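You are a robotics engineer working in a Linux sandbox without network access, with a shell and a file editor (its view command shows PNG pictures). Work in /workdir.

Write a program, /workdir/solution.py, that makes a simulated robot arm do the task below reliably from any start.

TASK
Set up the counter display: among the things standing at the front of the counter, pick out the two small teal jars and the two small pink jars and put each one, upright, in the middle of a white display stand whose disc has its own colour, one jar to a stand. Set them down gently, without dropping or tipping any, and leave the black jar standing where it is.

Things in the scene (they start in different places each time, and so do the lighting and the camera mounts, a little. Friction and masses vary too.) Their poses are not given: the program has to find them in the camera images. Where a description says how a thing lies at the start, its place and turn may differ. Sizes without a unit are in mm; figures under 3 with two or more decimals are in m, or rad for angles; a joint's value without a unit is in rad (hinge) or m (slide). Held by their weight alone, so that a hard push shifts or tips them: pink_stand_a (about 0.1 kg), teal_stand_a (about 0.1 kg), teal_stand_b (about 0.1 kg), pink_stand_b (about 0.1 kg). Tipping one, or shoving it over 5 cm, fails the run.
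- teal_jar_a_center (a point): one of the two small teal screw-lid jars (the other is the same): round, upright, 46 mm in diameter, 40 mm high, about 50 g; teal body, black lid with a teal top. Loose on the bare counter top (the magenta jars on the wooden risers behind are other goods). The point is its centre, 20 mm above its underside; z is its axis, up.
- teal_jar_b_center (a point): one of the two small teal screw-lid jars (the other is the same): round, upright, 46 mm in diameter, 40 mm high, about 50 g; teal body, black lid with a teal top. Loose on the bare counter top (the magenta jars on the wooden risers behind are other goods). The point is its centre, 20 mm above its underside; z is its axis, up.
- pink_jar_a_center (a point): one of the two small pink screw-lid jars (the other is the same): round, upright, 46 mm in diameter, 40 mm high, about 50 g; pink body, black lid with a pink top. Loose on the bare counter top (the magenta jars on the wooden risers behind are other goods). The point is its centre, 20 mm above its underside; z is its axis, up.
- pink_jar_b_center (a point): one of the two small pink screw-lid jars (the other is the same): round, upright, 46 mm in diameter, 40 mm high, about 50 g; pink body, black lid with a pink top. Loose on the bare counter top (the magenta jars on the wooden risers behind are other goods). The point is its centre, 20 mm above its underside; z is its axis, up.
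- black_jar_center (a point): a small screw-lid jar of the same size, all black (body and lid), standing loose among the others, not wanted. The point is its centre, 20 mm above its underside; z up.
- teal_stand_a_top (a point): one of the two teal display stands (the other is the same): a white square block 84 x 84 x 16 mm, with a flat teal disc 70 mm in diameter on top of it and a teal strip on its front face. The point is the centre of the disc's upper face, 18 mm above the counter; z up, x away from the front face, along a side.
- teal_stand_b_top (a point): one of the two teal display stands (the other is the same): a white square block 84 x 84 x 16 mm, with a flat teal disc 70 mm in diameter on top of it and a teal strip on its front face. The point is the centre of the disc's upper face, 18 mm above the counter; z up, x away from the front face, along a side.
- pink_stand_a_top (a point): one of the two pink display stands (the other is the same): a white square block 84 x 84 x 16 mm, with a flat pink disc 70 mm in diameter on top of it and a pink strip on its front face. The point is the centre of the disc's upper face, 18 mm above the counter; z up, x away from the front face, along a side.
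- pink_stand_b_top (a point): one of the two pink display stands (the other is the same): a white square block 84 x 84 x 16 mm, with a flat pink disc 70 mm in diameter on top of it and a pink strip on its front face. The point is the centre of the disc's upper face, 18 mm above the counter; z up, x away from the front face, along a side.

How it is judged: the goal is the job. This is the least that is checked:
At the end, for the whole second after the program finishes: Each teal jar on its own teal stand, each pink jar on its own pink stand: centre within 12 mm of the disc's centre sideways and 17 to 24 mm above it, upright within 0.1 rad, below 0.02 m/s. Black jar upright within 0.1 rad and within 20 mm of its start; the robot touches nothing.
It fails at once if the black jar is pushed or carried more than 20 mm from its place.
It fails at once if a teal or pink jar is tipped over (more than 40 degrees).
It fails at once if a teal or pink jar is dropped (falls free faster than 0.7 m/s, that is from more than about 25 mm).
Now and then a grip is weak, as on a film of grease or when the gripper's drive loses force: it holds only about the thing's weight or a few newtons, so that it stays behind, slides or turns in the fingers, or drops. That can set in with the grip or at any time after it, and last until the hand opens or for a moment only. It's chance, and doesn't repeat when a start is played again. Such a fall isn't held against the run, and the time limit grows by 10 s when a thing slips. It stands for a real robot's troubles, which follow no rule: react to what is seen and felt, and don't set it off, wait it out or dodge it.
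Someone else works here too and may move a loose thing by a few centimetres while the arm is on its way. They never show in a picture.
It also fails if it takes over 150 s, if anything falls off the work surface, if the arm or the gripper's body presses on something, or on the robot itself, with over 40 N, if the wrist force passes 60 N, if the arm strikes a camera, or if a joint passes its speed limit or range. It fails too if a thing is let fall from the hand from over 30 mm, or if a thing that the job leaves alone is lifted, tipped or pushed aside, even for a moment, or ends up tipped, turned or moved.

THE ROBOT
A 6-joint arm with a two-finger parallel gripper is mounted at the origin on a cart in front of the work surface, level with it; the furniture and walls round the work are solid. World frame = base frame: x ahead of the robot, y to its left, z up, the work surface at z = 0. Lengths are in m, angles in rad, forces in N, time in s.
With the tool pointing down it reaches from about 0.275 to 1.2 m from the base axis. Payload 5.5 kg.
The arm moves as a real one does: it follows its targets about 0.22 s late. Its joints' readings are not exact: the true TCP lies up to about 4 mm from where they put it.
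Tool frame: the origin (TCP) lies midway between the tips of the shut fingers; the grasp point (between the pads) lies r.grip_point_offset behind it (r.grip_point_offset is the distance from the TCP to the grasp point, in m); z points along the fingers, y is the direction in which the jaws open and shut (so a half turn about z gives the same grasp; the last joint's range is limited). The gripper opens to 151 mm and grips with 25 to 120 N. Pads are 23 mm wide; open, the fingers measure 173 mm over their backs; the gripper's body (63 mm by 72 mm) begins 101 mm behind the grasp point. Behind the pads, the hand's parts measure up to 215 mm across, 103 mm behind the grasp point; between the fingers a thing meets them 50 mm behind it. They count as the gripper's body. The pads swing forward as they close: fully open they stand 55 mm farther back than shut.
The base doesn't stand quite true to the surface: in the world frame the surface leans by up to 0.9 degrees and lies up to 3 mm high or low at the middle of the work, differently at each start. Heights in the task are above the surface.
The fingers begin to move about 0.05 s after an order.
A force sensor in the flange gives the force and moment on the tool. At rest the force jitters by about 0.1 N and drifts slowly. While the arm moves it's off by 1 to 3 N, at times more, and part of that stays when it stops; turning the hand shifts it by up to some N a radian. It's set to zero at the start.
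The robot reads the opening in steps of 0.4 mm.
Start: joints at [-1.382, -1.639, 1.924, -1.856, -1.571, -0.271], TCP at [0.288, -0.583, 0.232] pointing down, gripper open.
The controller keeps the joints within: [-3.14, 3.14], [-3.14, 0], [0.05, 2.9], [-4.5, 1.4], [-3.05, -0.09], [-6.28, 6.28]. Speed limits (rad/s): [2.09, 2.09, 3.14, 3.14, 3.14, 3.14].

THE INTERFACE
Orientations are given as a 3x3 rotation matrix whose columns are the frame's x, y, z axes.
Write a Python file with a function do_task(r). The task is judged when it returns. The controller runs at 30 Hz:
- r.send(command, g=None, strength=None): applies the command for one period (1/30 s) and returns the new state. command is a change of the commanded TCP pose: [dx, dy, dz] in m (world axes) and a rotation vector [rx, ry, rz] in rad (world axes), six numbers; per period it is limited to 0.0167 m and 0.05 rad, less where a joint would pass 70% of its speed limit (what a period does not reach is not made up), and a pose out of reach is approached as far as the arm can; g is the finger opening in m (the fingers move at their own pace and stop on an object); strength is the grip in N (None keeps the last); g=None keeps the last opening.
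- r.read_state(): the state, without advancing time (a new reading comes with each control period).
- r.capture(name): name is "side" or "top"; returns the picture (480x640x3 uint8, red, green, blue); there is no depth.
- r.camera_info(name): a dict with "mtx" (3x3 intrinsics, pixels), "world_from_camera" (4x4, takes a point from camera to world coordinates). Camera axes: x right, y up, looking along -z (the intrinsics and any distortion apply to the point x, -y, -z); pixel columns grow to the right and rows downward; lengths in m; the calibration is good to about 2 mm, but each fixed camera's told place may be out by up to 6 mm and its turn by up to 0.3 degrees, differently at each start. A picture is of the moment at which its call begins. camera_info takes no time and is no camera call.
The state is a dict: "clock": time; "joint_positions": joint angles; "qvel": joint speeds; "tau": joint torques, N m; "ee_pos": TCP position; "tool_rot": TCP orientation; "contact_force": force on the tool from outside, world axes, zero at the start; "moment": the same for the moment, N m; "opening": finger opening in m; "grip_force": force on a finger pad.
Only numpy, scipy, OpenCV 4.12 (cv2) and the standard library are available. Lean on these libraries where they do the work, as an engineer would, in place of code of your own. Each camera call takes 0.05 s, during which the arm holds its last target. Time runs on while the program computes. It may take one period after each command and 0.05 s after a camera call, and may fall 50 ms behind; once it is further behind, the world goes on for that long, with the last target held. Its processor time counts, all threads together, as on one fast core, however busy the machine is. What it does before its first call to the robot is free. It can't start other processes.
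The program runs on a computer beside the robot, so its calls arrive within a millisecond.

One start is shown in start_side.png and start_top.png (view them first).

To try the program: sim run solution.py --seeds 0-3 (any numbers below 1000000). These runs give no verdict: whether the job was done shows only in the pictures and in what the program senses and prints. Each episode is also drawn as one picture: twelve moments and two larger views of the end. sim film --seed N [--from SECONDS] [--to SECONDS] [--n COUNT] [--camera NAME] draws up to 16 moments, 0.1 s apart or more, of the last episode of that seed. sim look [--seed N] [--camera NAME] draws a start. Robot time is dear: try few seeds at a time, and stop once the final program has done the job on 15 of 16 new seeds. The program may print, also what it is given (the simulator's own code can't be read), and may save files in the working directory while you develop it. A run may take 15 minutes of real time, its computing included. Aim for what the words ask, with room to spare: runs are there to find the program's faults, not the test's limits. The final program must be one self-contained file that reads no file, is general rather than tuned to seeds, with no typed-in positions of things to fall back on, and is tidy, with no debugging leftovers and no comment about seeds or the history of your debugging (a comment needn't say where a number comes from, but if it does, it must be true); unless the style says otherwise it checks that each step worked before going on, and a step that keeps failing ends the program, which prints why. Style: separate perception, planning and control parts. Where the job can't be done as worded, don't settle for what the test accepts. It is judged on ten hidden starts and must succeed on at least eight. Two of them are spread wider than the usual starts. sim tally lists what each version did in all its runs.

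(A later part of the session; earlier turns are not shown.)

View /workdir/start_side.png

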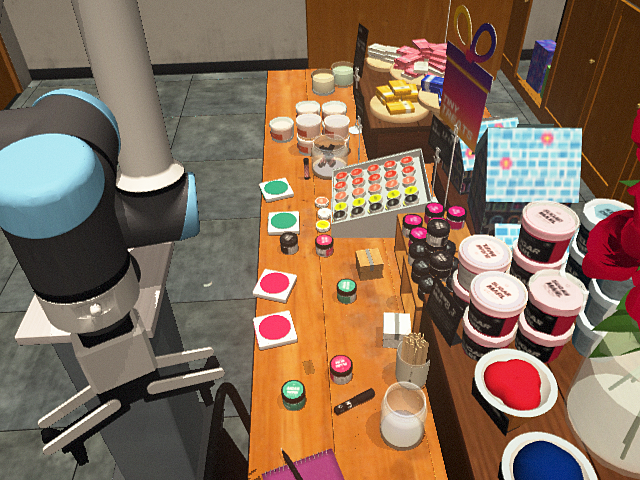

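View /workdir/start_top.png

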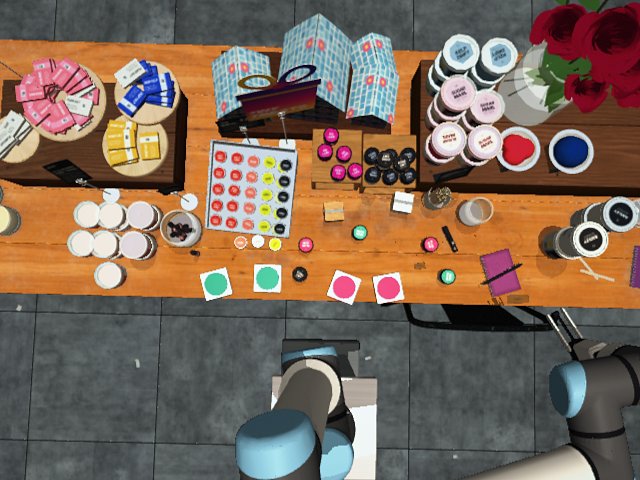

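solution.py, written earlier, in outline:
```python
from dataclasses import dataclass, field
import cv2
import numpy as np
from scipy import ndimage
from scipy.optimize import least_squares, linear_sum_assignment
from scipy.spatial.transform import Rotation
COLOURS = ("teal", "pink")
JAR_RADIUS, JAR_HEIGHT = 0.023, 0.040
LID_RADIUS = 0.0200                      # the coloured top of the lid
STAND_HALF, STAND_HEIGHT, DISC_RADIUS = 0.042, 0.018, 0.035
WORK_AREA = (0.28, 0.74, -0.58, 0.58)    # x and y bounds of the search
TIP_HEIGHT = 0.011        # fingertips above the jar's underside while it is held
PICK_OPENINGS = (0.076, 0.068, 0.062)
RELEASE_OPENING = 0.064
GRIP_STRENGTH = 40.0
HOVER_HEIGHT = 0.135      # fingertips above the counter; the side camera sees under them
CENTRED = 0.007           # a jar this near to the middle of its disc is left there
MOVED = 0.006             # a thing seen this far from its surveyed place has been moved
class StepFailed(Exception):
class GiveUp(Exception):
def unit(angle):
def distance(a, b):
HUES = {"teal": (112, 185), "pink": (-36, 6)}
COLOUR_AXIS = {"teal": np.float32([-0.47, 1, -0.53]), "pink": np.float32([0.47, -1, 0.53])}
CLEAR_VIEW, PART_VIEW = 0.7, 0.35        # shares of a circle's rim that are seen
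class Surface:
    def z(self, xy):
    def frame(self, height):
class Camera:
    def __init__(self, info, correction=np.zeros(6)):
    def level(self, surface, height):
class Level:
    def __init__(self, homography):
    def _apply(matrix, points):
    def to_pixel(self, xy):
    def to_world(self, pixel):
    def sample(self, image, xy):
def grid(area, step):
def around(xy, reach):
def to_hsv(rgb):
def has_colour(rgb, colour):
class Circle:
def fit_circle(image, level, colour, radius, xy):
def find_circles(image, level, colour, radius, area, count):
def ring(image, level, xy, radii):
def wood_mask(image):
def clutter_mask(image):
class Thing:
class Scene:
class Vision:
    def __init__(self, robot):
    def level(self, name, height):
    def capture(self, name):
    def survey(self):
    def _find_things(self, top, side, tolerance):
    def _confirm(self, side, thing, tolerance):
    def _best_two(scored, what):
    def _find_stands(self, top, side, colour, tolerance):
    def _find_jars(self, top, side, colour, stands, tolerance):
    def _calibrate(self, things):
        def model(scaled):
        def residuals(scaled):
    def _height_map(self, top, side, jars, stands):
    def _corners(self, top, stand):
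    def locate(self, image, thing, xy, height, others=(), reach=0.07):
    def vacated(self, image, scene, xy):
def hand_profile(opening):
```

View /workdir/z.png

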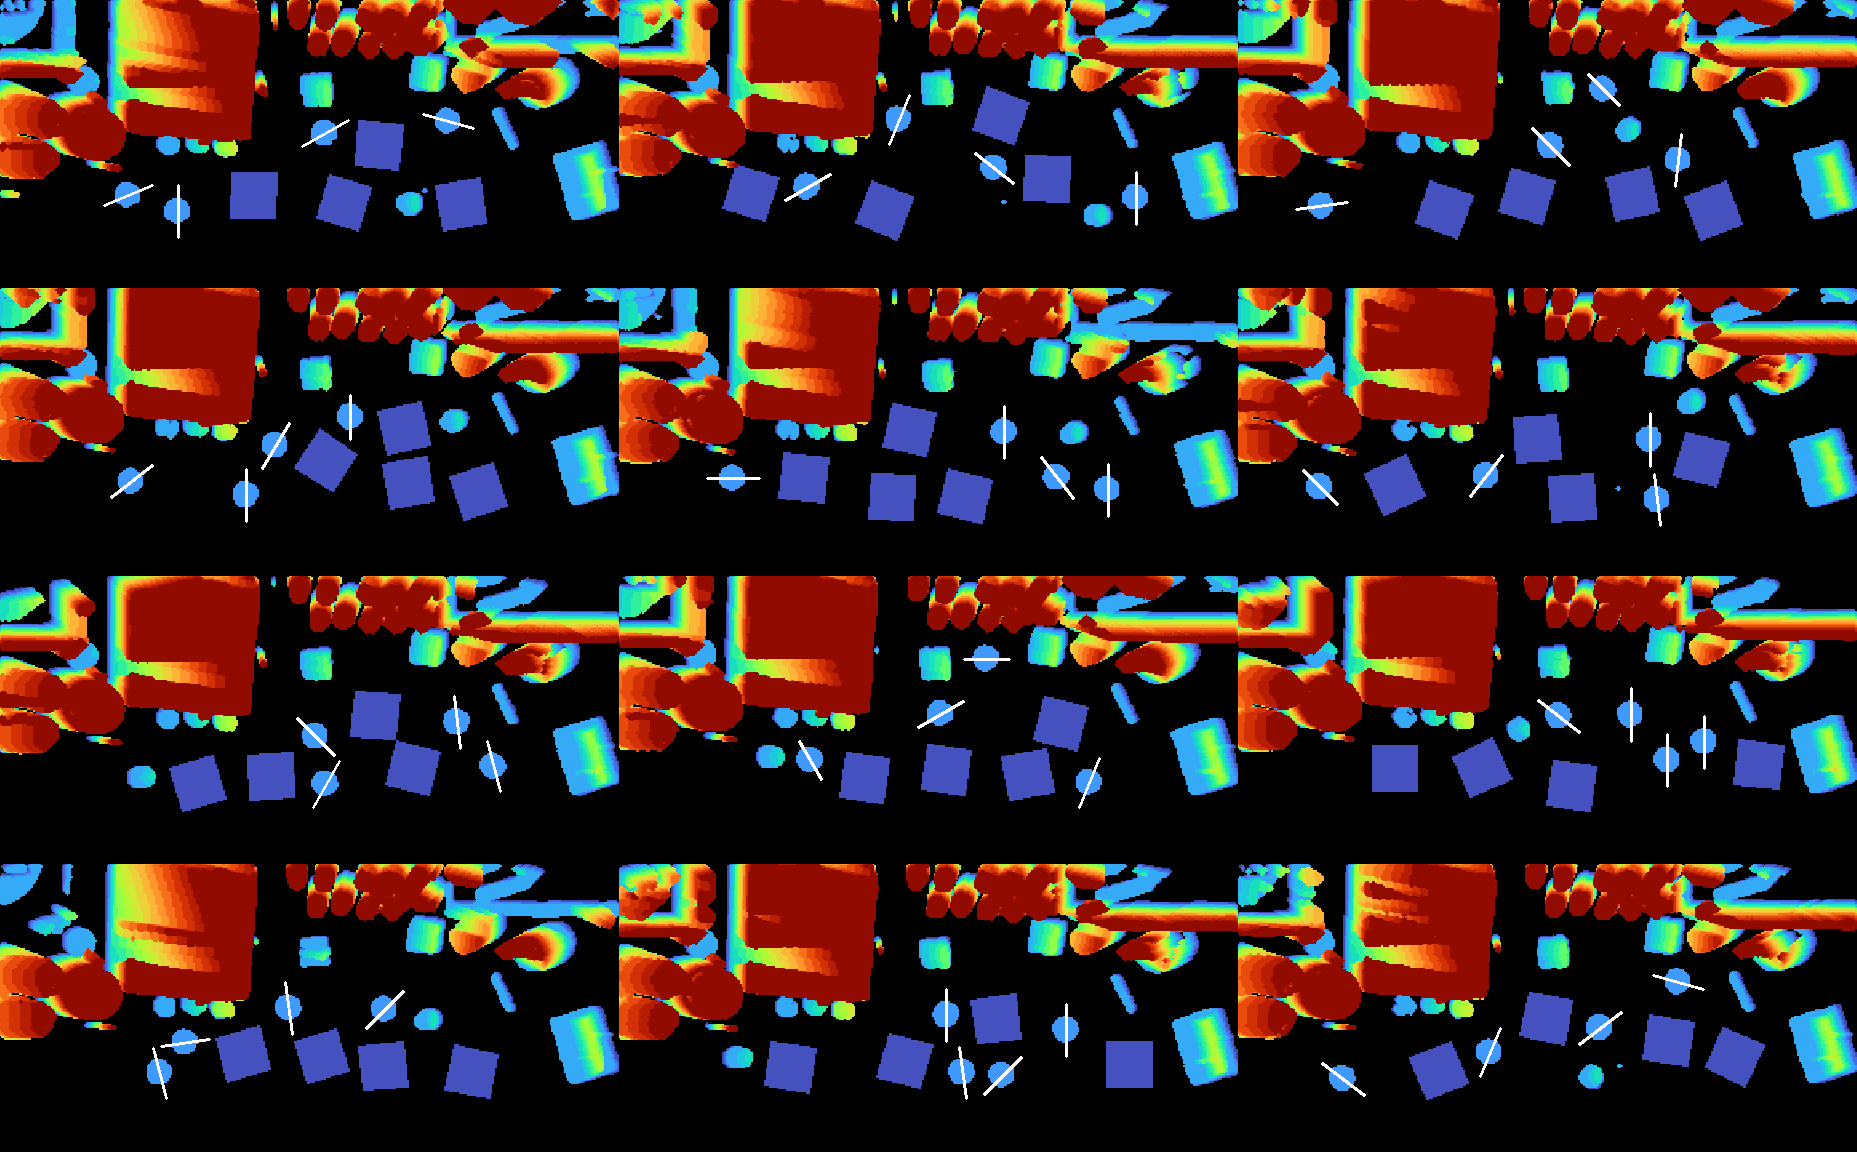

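```bash
cd /workdir; time sim run solution.py --seeds 6
```

```text
seed 6: ran (53.39 s, 3.66 s of it while the program computed)
  peaks (forces smoothed over 0.04 s; joint_speed as a share of its limit): {'wrist_N': 16.52, 'joint_speed': 0.4}
  printed:
    SURVEY 0.46079 0.5 [-0.0027 -0.0016  0.0019] [134.0, 173.0, 112.9, 172.7]
    PLAN teal [ 0.5593 -0.1563] [ 0.4634 -0.3978] Approach(yaw=np.float64(0.0), opening=0.076, merit=np.float64(0.0225))
    CHECK 4.0 [-0.0004 -0.0005]
    CHECK 5.3 [-0.0003 -0.0003]
    CHECK 6.8 [-0.0003 -0.0003]
    GRIP 0.044178 41.360355438664556 [ 2.0519 -1.6329  4.6049]
    HELD 7.2 [ 0.0004 -0.0007]
    CARRY 0.069 0.0
    HELD 8.5 [ 0.0003 -0.0012]
    HELD 10.6 [0.001  0.0003]
    STAND [-0.0003  0.0004]
    TOUCH True 0.00033311943526153145 [ 2.6412 -1.8167  2.083 ]
    HELD 13.2 [0.0011 0.0006]
    SURVEY 0.46079 16.4 [-0.0027 -0.0016  0.0019] [134.0, 1.0, 113.1, 172.9]
    PLAN pink [ 0.5083 -0.2943] [0.4559 0.2834] Approach(yaw=np.float64(0.0), opening=0.076, merit=np.float64(0.0225))
    CHECK 19.3 [-0.0002 -0.0001]
    CHECK 20.6 [-0.0001 -0.0001]
    CHECK 22.1 [-0.0001 -0.0001]
    GRIP 0.044178 41.4202909078449 [ 1.8943 -1.5491  4.7857]
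    HELD 22.5 [ 0.0009 -0.0004]
    CARRY 0.09800000000000002 0.0
    HELD 24.1 [ 0.0007 -0.0008]
    HELD 27.8 [ 0.0006 -0.0058]
    STAND [0.0003 0.0001]
    TOUCH True 0.003243162292380322 [ 2.2632 -1.2232  3.1554]
    HELD 30.5 [ 0.0006 -0.0002]
    SURVEY 0.46079 35.7 [-0.0027 -0.0016  0.0019] [134.0, 1.1, 173.0, 4.0]
    PLAN pink [ 0.4734 -0.2254] [ 0.4248 -0.0474] Approach(yaw=np.float64(0.0), opening=0.076, merit=np.float64(0.0225))
    CHECK 38.4 [0.0003 0.0003]
    CHECK 39.7 [0.0004 0.0003]
    CHECK 41.2 [0.0004 0.0002]
    GRIP 0.044178 40.80510227009654 [ 1.2677 -1.5967  4.4747]
    HELD 41.7 [0.001 0.   ]
    CARRY 0.069 0.0
    HELD 43.0 [ 0.0008 -0.0003]
    HELD 44.7 [ 0.0006 -0.0013]
    STAND [0.0001 0.0006]
    TOUCH True 0.0014686937210615439 [ 2.2822 -2.5712  2.2094]
    HELD 47.2 [0.0006 0.0003]
    51.3 s: only 1 of the two pink jars can be seen standing
    51.5 s: only 1 of the two pink jars can be seen standing
    51.7 s: only 1 of the two pink jars can be seen standing
    51.9 s: only 1 of the two pink jars can be seen standing
    52.1 s: only 1 of the two pink jars can be seen standing
    Stopped: 5 tries in a row failed
seed 6 drawn, picture: /workdir/pics/film_14_6.png
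1 run

real	0m52.280s
user	0m0.023s
sys	0m0.004s
```

View /workdir/pics/film_14_6.png

```bash
cd /workdir; cat > mont.py <<'E'
import cv2,numpy as np,glob,sys
F=sorted(glob.glob(f'log/{sys.argv[1]}_*.bmp')); a,b=float(sys.argv[2]),float(sys.argv[3])
F=[f for f in F if a<=float(f.split('_')[1][:5])<=b][:15]
T=[]
for f in F:
    i=cv2.resize(cv2.imread(f)[100:430,200:440],None,fx=1.55,fy=1.55,interpolation=cv2.INTER_CUBIC); cv2.putText(i,f.split('_')[1][:5],(5,20),0,.7,(0,255,255),2); T.append(i)
while len(T)%5: T.append(T[0]*0)
cv2.imwrite('z.png',np.vstack([np.hstack(T[i:i+5]) for i in range(0,len(T),5)]))
E
python3 mont.py 0.46079 0 31; awk '$1>12.4 && $1<13.9 || $1>6.6&&$1<7.6' log/0.46079.txt
```

View /workdir/z.png

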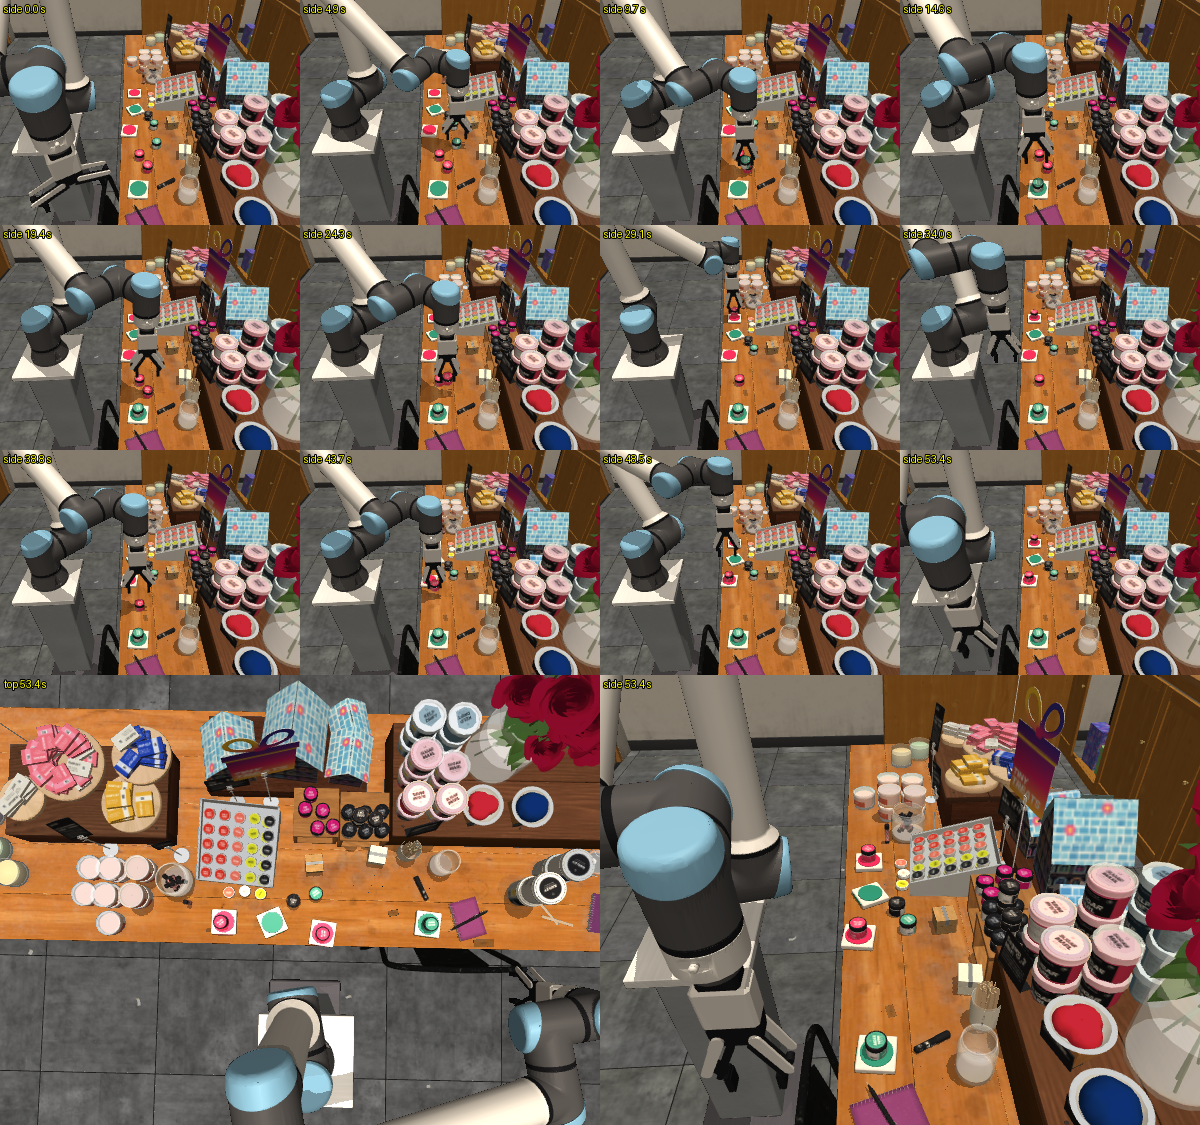

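```text
6.6333 0.5593 -0.1563 0.0083 0.5592 -0.1563 0.0092 1.8779 -1.8306 -0.4918 0.0760 0.0000
6.6667 0.5593 -0.1563 0.0083 0.5593 -0.1563 0.0090 1.8459 -1.2793 -0.2768 0.0760 0.0000
6.7000 0.5593 -0.1563 0.0083 0.5593 -0.1563 0.0088 1.9404 -1.6704 -0.4933 0.0760 0.0000
6.7333 0.5593 -0.1563 0.0083 0.5593 -0.1563 0.0087 2.0072 -1.5472 -0.1507 0.0760 0.0000
6.8167 0.5593 -0.1563 0.0083 0.5593 -0.1563 0.0085 2.0533 -1.4351 -0.2316 0.0760 0.0000
6.8500 0.5593 -0.1563 0.0083 0.5593 -0.1563 0.0085 1.9798 -1.1946 -0.2576 0.0744 0.0000
6.8833 0.5593 -0.1563 0.0083 0.5593 -0.1563 0.0084 1.8825 -1.0685 -0.1964 0.0697 0.0000
6.9167 0.5593 -0.1563 0.0083 0.5593 -0.1563 0.0084 1.7859 -1.5874 -0.0791 0.0645 0.0000
6.9500 0.5593 -0.1563 0.0083 0.5593 -0.1563 0.0084 1.8716 -1.3298 -0.1730 0.0589 0.0000
6.9833 0.5593 -0.1563 0.0083 0.5593 -0.1563 0.0083 1.9190 -1.2741 -0.2780 0.0537 0.0000
7.0167 0.5593 -0.1563 0.0083 0.5593 -0.1563 0.0083 1.8187 -1.3287 -0.1548 0.0486 0.0000
7.0500 0.5593 -0.1563 0.0083 0.5594 -0.1564 0.0085 1.0592 -1.2980 13.7331 0.0442 39.5295
7.0833 0.5593 -0.1563 0.0083 0.5597 -0.1566 0.0087 1.6742 -1.7771 2.9073 0.0442 41.3377
7.1167 0.5593 -0.1563 0.0083 0.5597 -0.1566 0.0087 1.9525 -1.1583 4.3042 0.0442 41.3615
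7.1500 0.5593 -0.1563 0.0083 0.5597 -0.1566 0.0087 2.0417 -1.5393 4.6969 0.0442 41.3608
7.1833 0.5593 -0.1563 0.0083 0.5597 -0.1566 0.0087 2.0519 -1.6329 4.6049 0.0442 41.3604
7.3500 0.5593 -0.1563 0.0089 0.5597 -0.1566 0.0087 1.4102 -1.5341 4.7394 0.0442 41.3594
7.3833 0.5593 -0.1563 0.0102 0.5597 -0.1566 0.0087 2.3847 -1.8896 3.9011 0.0442 41.3682
7.4167 0.5593 -0.1563 0.0122 0.5596 -0.1565 0.0087 2.2283 -1.4925 1.2652 0.0442 41.1557
7.4500 0.5593 -0.1563 0.0147 0.5594 -0.1564 0.0088 1.2537 -1.3612 -1.0234 0.0442 40.9266
7.4833 0.5593 -0.1563 0.0180 0.5593 -0.1563 0.0092 1.7524 -2.3245 -1.0259 0.0442 40.9307
7.5167 0.5593 -0.1563 0.0218 0.5592 -0.1562 0.0099 2.0683 -2.0162 -1.3422 0.0442 40.9322
7.5500 0.5593 -0.1563 0.0257 0.5591 -0.1562 0.0111 2.0319 -1.9514 -1.3713 0.0442 40.9343
7.5833 0.5593 -0.1563 0.0296 0.5591 -0.1562 0.0127 1.5784 -2.2242 -1.4089 0.0442 40.9354
12.4333 0.4621 -0.3977 0.0289 0.4621 -0.3976 0.0315 2.0896 -1.6375 0.4287 0.0442 40.9340
12.4667 0.4621 -0.3977 0.0286 0.4621 -0.3976 0.0311 2.0041 -1.4093 0.6104 0.0442 40.9341
12.5000 0.4621 -0.3977 0.0283 0.4621 -0.3976 0.0307 1.9684 -1.5325 0.5071 0.0442 40.9343
12.5333 0.4621 -0.3977 0.0279 0.4621 -0.3976 0.0303 2.1983 -2.1751 0.8865 0.0442 40.9340
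12.5667 0.4621 -0.3977 0.0276 0.4621 -0.3977 0.0299 2.3285 -1.6575 0.3114 0.0442 40.9344
12.6000 0.4621 -0.3977 0.0273 0.4621 -0.3976 0.0295 2.3534 -2.1157 0.2176 0.0442 40.9344
12.6333 0.4621 -0.3977 0.0269 0.4621 -0.3977 0.0291 2.2253 -2.3326 0.2365 0.0442 40.9339
12.6667 0.4621 -0.3977 0.0266 0.4621 -0.3977 0.0288 1.6245 -2.4201 -0.5548 0.0442 40.9341
12.7000 0.4621 -0.3977 0.0263 0.4621 -0.3977 0.0284 1.6756 -2.0065 -0.4135 0.0442 40.9343
12.7333 0.4621 -0.3977 0.0259 0.4621 -0.3977 0.0281 1.7052 -1.9647 -0.3587 0.0442 40.9340
12.7667 0.4621 -0.3977 0.0256 0.4621 -0.3977 0.0277 2.0406 -2.3446 -0.4728 0.0442 40.9339
12.8000 0.4621 -0.3977 0.0253 0.4621 -0.3976 0.0274 1.6204 -1.8832 -0.3867 0.0442 40.9342
12.8333 0.4621 -0.3977 0.0249 0.4621 -0.3978 0.0272 1.2136 -0.4578 8.6785 0.0442 41.8833
12.8667 0.4621 -0.3977 0.0272 0.4623 -0.3980 0.0271 0.4955 0.4353 12.1084 0.0442 42.1864
12.9000 0.4621 -0.3977 0.0272 0.4625 -0.3983 0.0271 0.9493 0.4681 13.7094 0.0442 42.3632
12.9333 0.4621 -0.3977 0.0272 0.4625 -0.3984 0.0271 1.1335 0.0861 11.4886 0.0442 42.2414
12.9667 0.4621 -0.3977 0.0272 0.4625 -0.3984 0.0272 1.8800 -1.1404 8.2491 0.0442 41.9135
13.0000 0.4621 -0.3977 0.0272 0.4625 -0.3984 0.0272 2.3375 -2.0414 5.4742 0.0442 41.5308
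13.0333 0.4621 -0.3977 0.0272 0.4625 -0.3983 0.0272 2.1332 -1.8849 3.9740 0.0442 41.4447
13.0667 0.4621 -0.3977 0.0272 0.4624 -0.3982 0.0273 2.5178 -2.5370 3.3593 0.0442 41.3661
13.1000 0.4621 -0.3977 0.0272 0.4624 -0.3981 0.0273 2.4097 -2.2416 2.8049 0.0442 41.3051
13.1333 0.4621 -0.3977 0.0272 0.4623 -0.3981 0.0273 2.4223 -1.6900 2.3943 0.0442 41.2570
13.1667 0.4621 -0.3977 0.0272 0.4623 -0.3980 0.0273 2.6412 -1.8167 2.0830 0.0442 41.2198
13.2500 0.4621 -0.3977 0.0272 0.4622 -0.3979 0.0273 2.0724 -1.9546 1.2839 0.0442 41.1609
13.2833 0.4621 -0.3977 0.0272 0.4622 -0.3979 0.0273 2.2363 -2.0305 -0.2764 0.0458 3.7421
13.3167 0.4621 -0.3977 0.0272 0.4621 -0.3978 0.0272 2.0174 -1.7549 -0.3668 0.0505 0.0000
13.3500 0.4621 -0.3977 0.0272 0.4621 -0.3977 0.0272 2.0189 -1.7027 -0.3843 0.0561 0.0000
13.3833 0.4621 -0.3977 0.0272 0.4621 -0.3977 0.0271 2.1844 -1.6377 -0.2605 0.0613 0.0000
13.4167 0.4621 -0.3977 0.0272 0.4621 -0.3977 0.0271 2.2337 -1.6942 -0.0519 0.0637 0.0000
13.4500 0.4621 -0.3977 0.0272 0.4621 -0.3977 0.0272 2.3310 -1.7882 -0.3292 0.0641 0.0000
13.4833 0.4621 -0.3977 0.0272 0.4621 -0.3977 0.0272 1.9413 -1.4951 -0.0734 0.0641 0.0000
13.5167 0.4621 -0.3977 0.0272 0.4621 -0.3977 0.0272 2.3378 -1.7359 -0.3127 0.0641 0.0000
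13.5500 0.4621 -0.3977 0.0272 0.4621 -0.3977 0.0272 1.7580 -1.9370 -0.4524 0.0641 0.0000
13.5833 0.4621 -0.3977 0.0280 0.4621 -0.3977 0.0272 1.9941 -1.5060 0.0695 0.0641 0.0000
13.6167 0.4621 -0.3977 0.0297 0.4621 -0.3977 0.0272 2.0837 -1.8464 -0.3075 0.0641 0.0000
13.6500 0.4621 -0.3977 0.0323 0.4621 -0.3977 0.0273 2.2557 -2.0150 -0.6195 0.0641 0.0000
13.6833 0.4621 -0.3977 0.0357 0.4620 -0.3976 0.0276 2.0386 -2.2548 -0.8319 0.0641 0.0000
13.7167 0.4621 -0.3977 0.0400 0.4620 -0.3976 0.0282 2.2705 -2.1873 -1.2770 0.0641 0.0000
13.7500 0.4621 -0.3977 0.0452 0.4620 -0.3975 0.0293 2.6059 -1.5624 -0.5678 0.0641 0.0000
13.7833 0.4621 -0.3977 0.0512 0.4620 -0.3975 0.0309 1.5940 -1.7683 -0.5350 0.0641 0.0000
13.8167 0.4621 -0.3977 0.0580 0.4619 -0.3975 0.0330 1.7652 -0.9565 -0.3447 0.0641 0.0000
13.8500 0.4621 -0.3977 0.0657 0.4619 -0.3975 0.0358 2.7099 -2.0600 -1.2127 0.0641 0.0000
13.8833 0.4621 -0.3977 0.0743 0.4619 -0.3975 0.0394 1.6686 -1.9045 -1.0403 0.0641 0.0000
```

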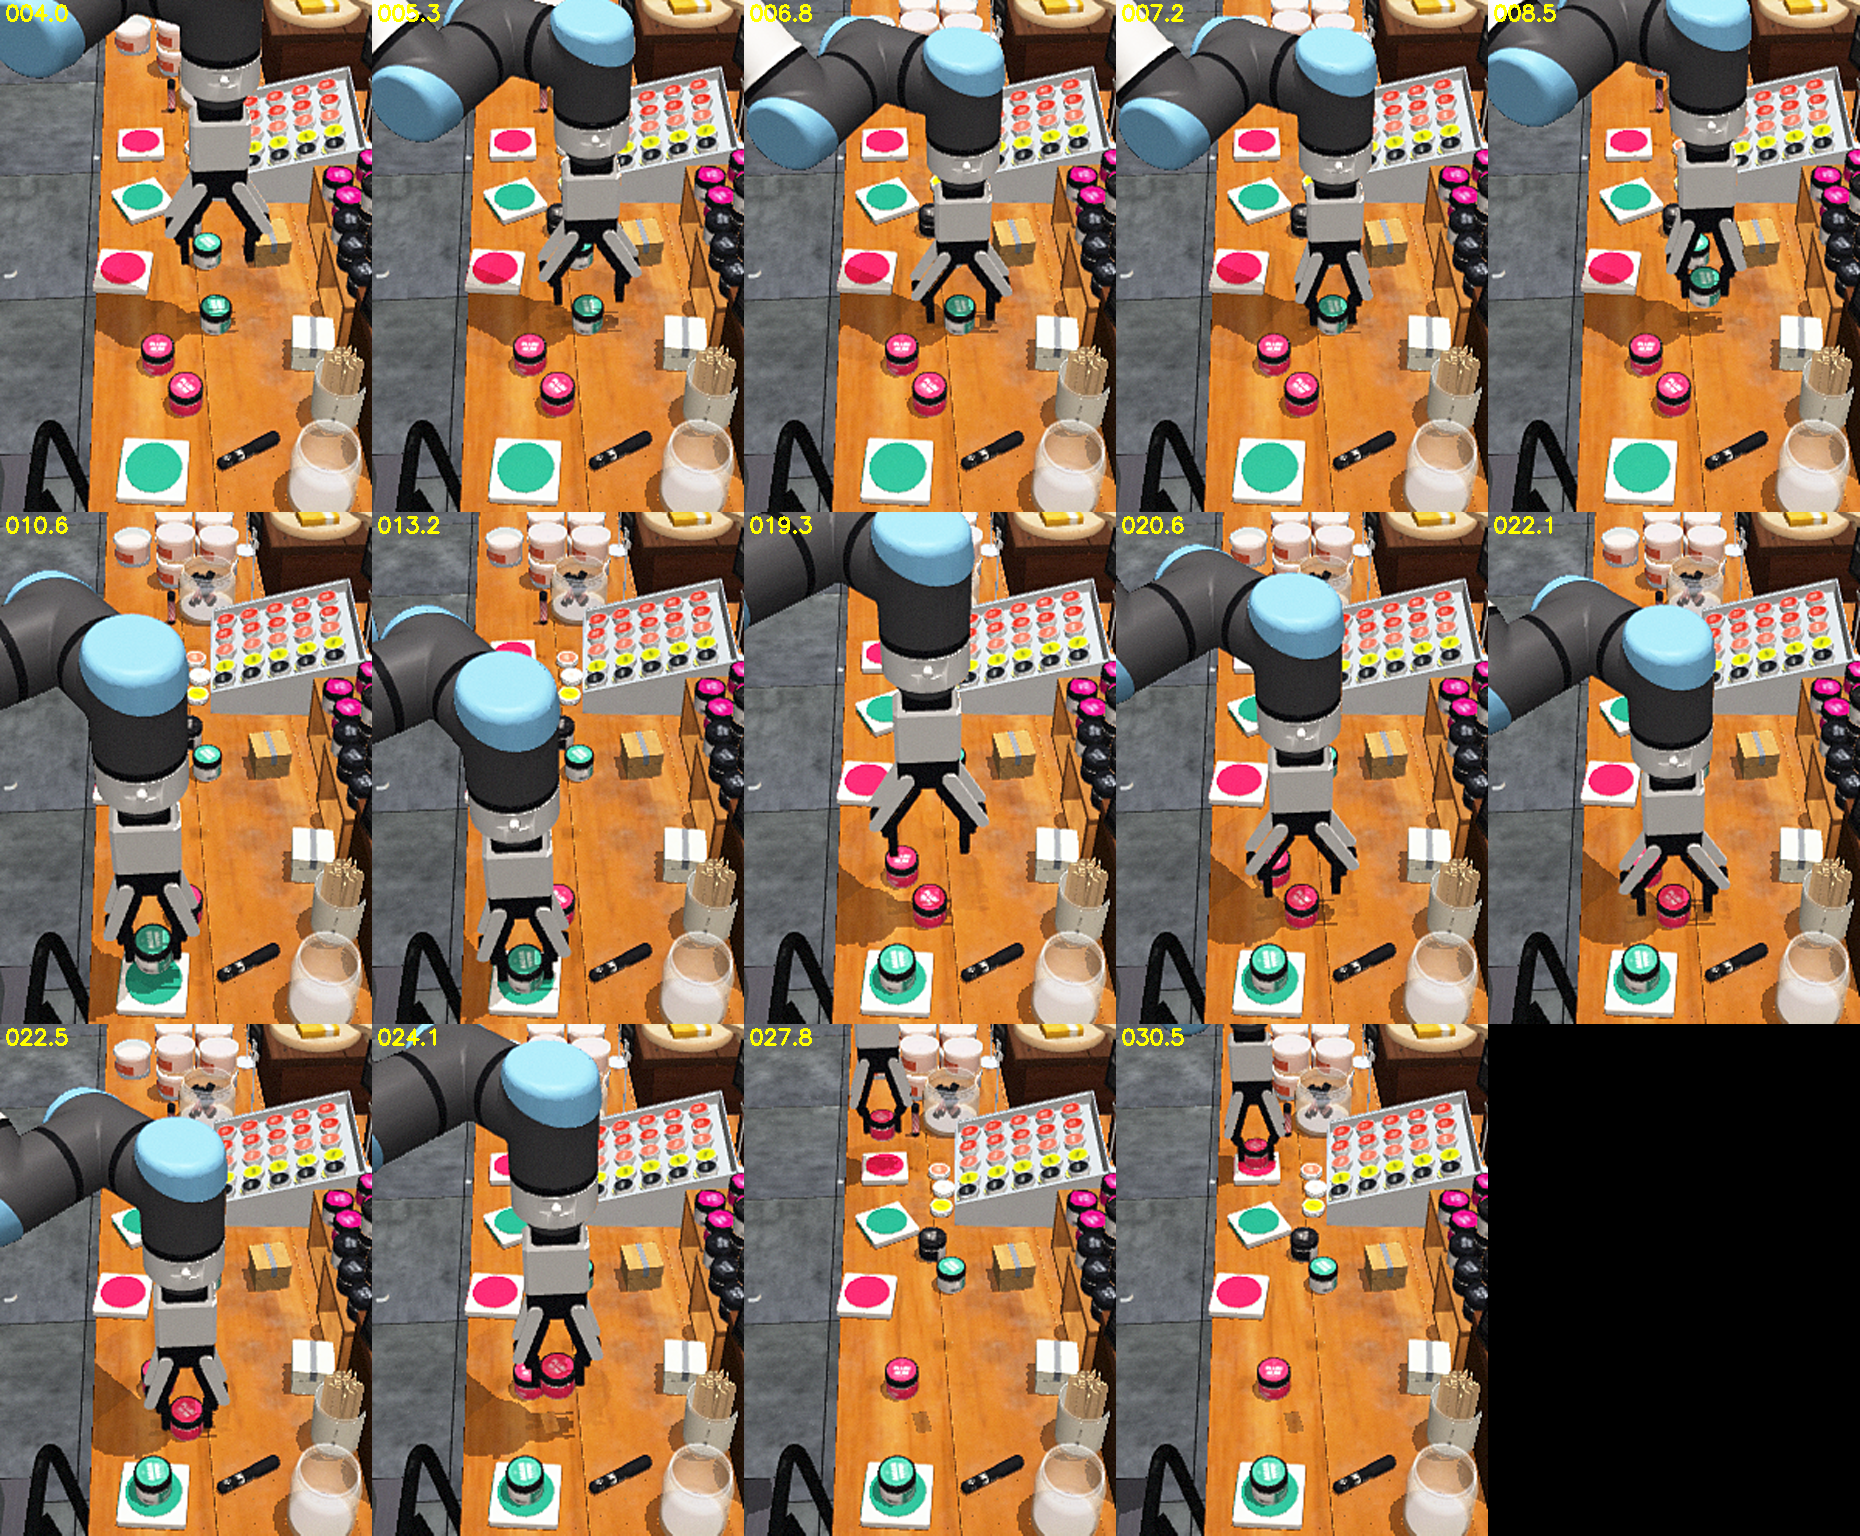

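```bash
cd /workdir; cat > dev3.py <<'E'
import numpy as np,cv2,pickle,glob,time
import solution as S
from scipy import ndimage
class R:
    def __init__(s,d): s.d=d
    def camera_info(s,n): return s.d[n][0]
    def capture(s,n): return s.d[n][1][0]
out=[]
for f in sorted(glob.glob('data/s_*.pkl')):
    v=S.Vision(R(pickle.load(open(f,'rb'))))
    sc=v.survey(); top=v.capture('top'); side=v.capture('side')
    P=sc.points; t=time.process_time()
    Z=np.arange(0.005,0.2,0.005)
    # sweep in top-image-anchored coordinates
    pix=v.level('top',.04).to_pixel(P); A=v.level('top',.04).sample(top,P)
    w=(11,11); bl=lambda x:cv2.blur(x,w)
    def norm(X): 
        m=bl(X); return X-m
    ma=bl(A); va=(bl(A*A)-ma*ma).sum(2)
    C=[]
    sideb=cv2.GaussianBlur(side,(0,0),.6)
    for z in Z:
        B=v.level('side',z).sample(sideb,v.level('top',z).to_world(pix))
        mb=bl(B); vb=(bl(B*B)-mb*mb).sum(2)
        ncc=(bl(A*B)-ma*mb).sum(2)/np.sqrt((va+150)*(vb+150))
        ca=ma/ma.sum(2,keepdims=True).clip(60); cb=mb/mb.sum(2,keepdims=True).clip(60)
        C.append(ncc-1.5*np.abs(ca-cb).sum(2))
    C=np.array(C); best=Z[C.argmax(0)]; conf=C.max(0)
    print(time.process_time()-t)
    im=cv2.applyColorMap(np.uint8(best/.2*255),cv2.COLORMAP_TURBO); im[conf<.6]=128; im[v.level('top',.04).sample(S.clutter_mask(top).astype(np.float32),P)<.5]=0
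    out.append(cv2.resize(im,None,fx=1.6,fy=1.6,interpolation=cv2.INTER_NEAREST)[::-1,::-1])
cv2.imwrite('z.png',np.vstack([np.hstack(out[i:i+3]) for i in range(0,12,3)]))
E
python3 dev3.py | tail -1
```

View /workdir/z.png

```text
0.2817975600000011
```

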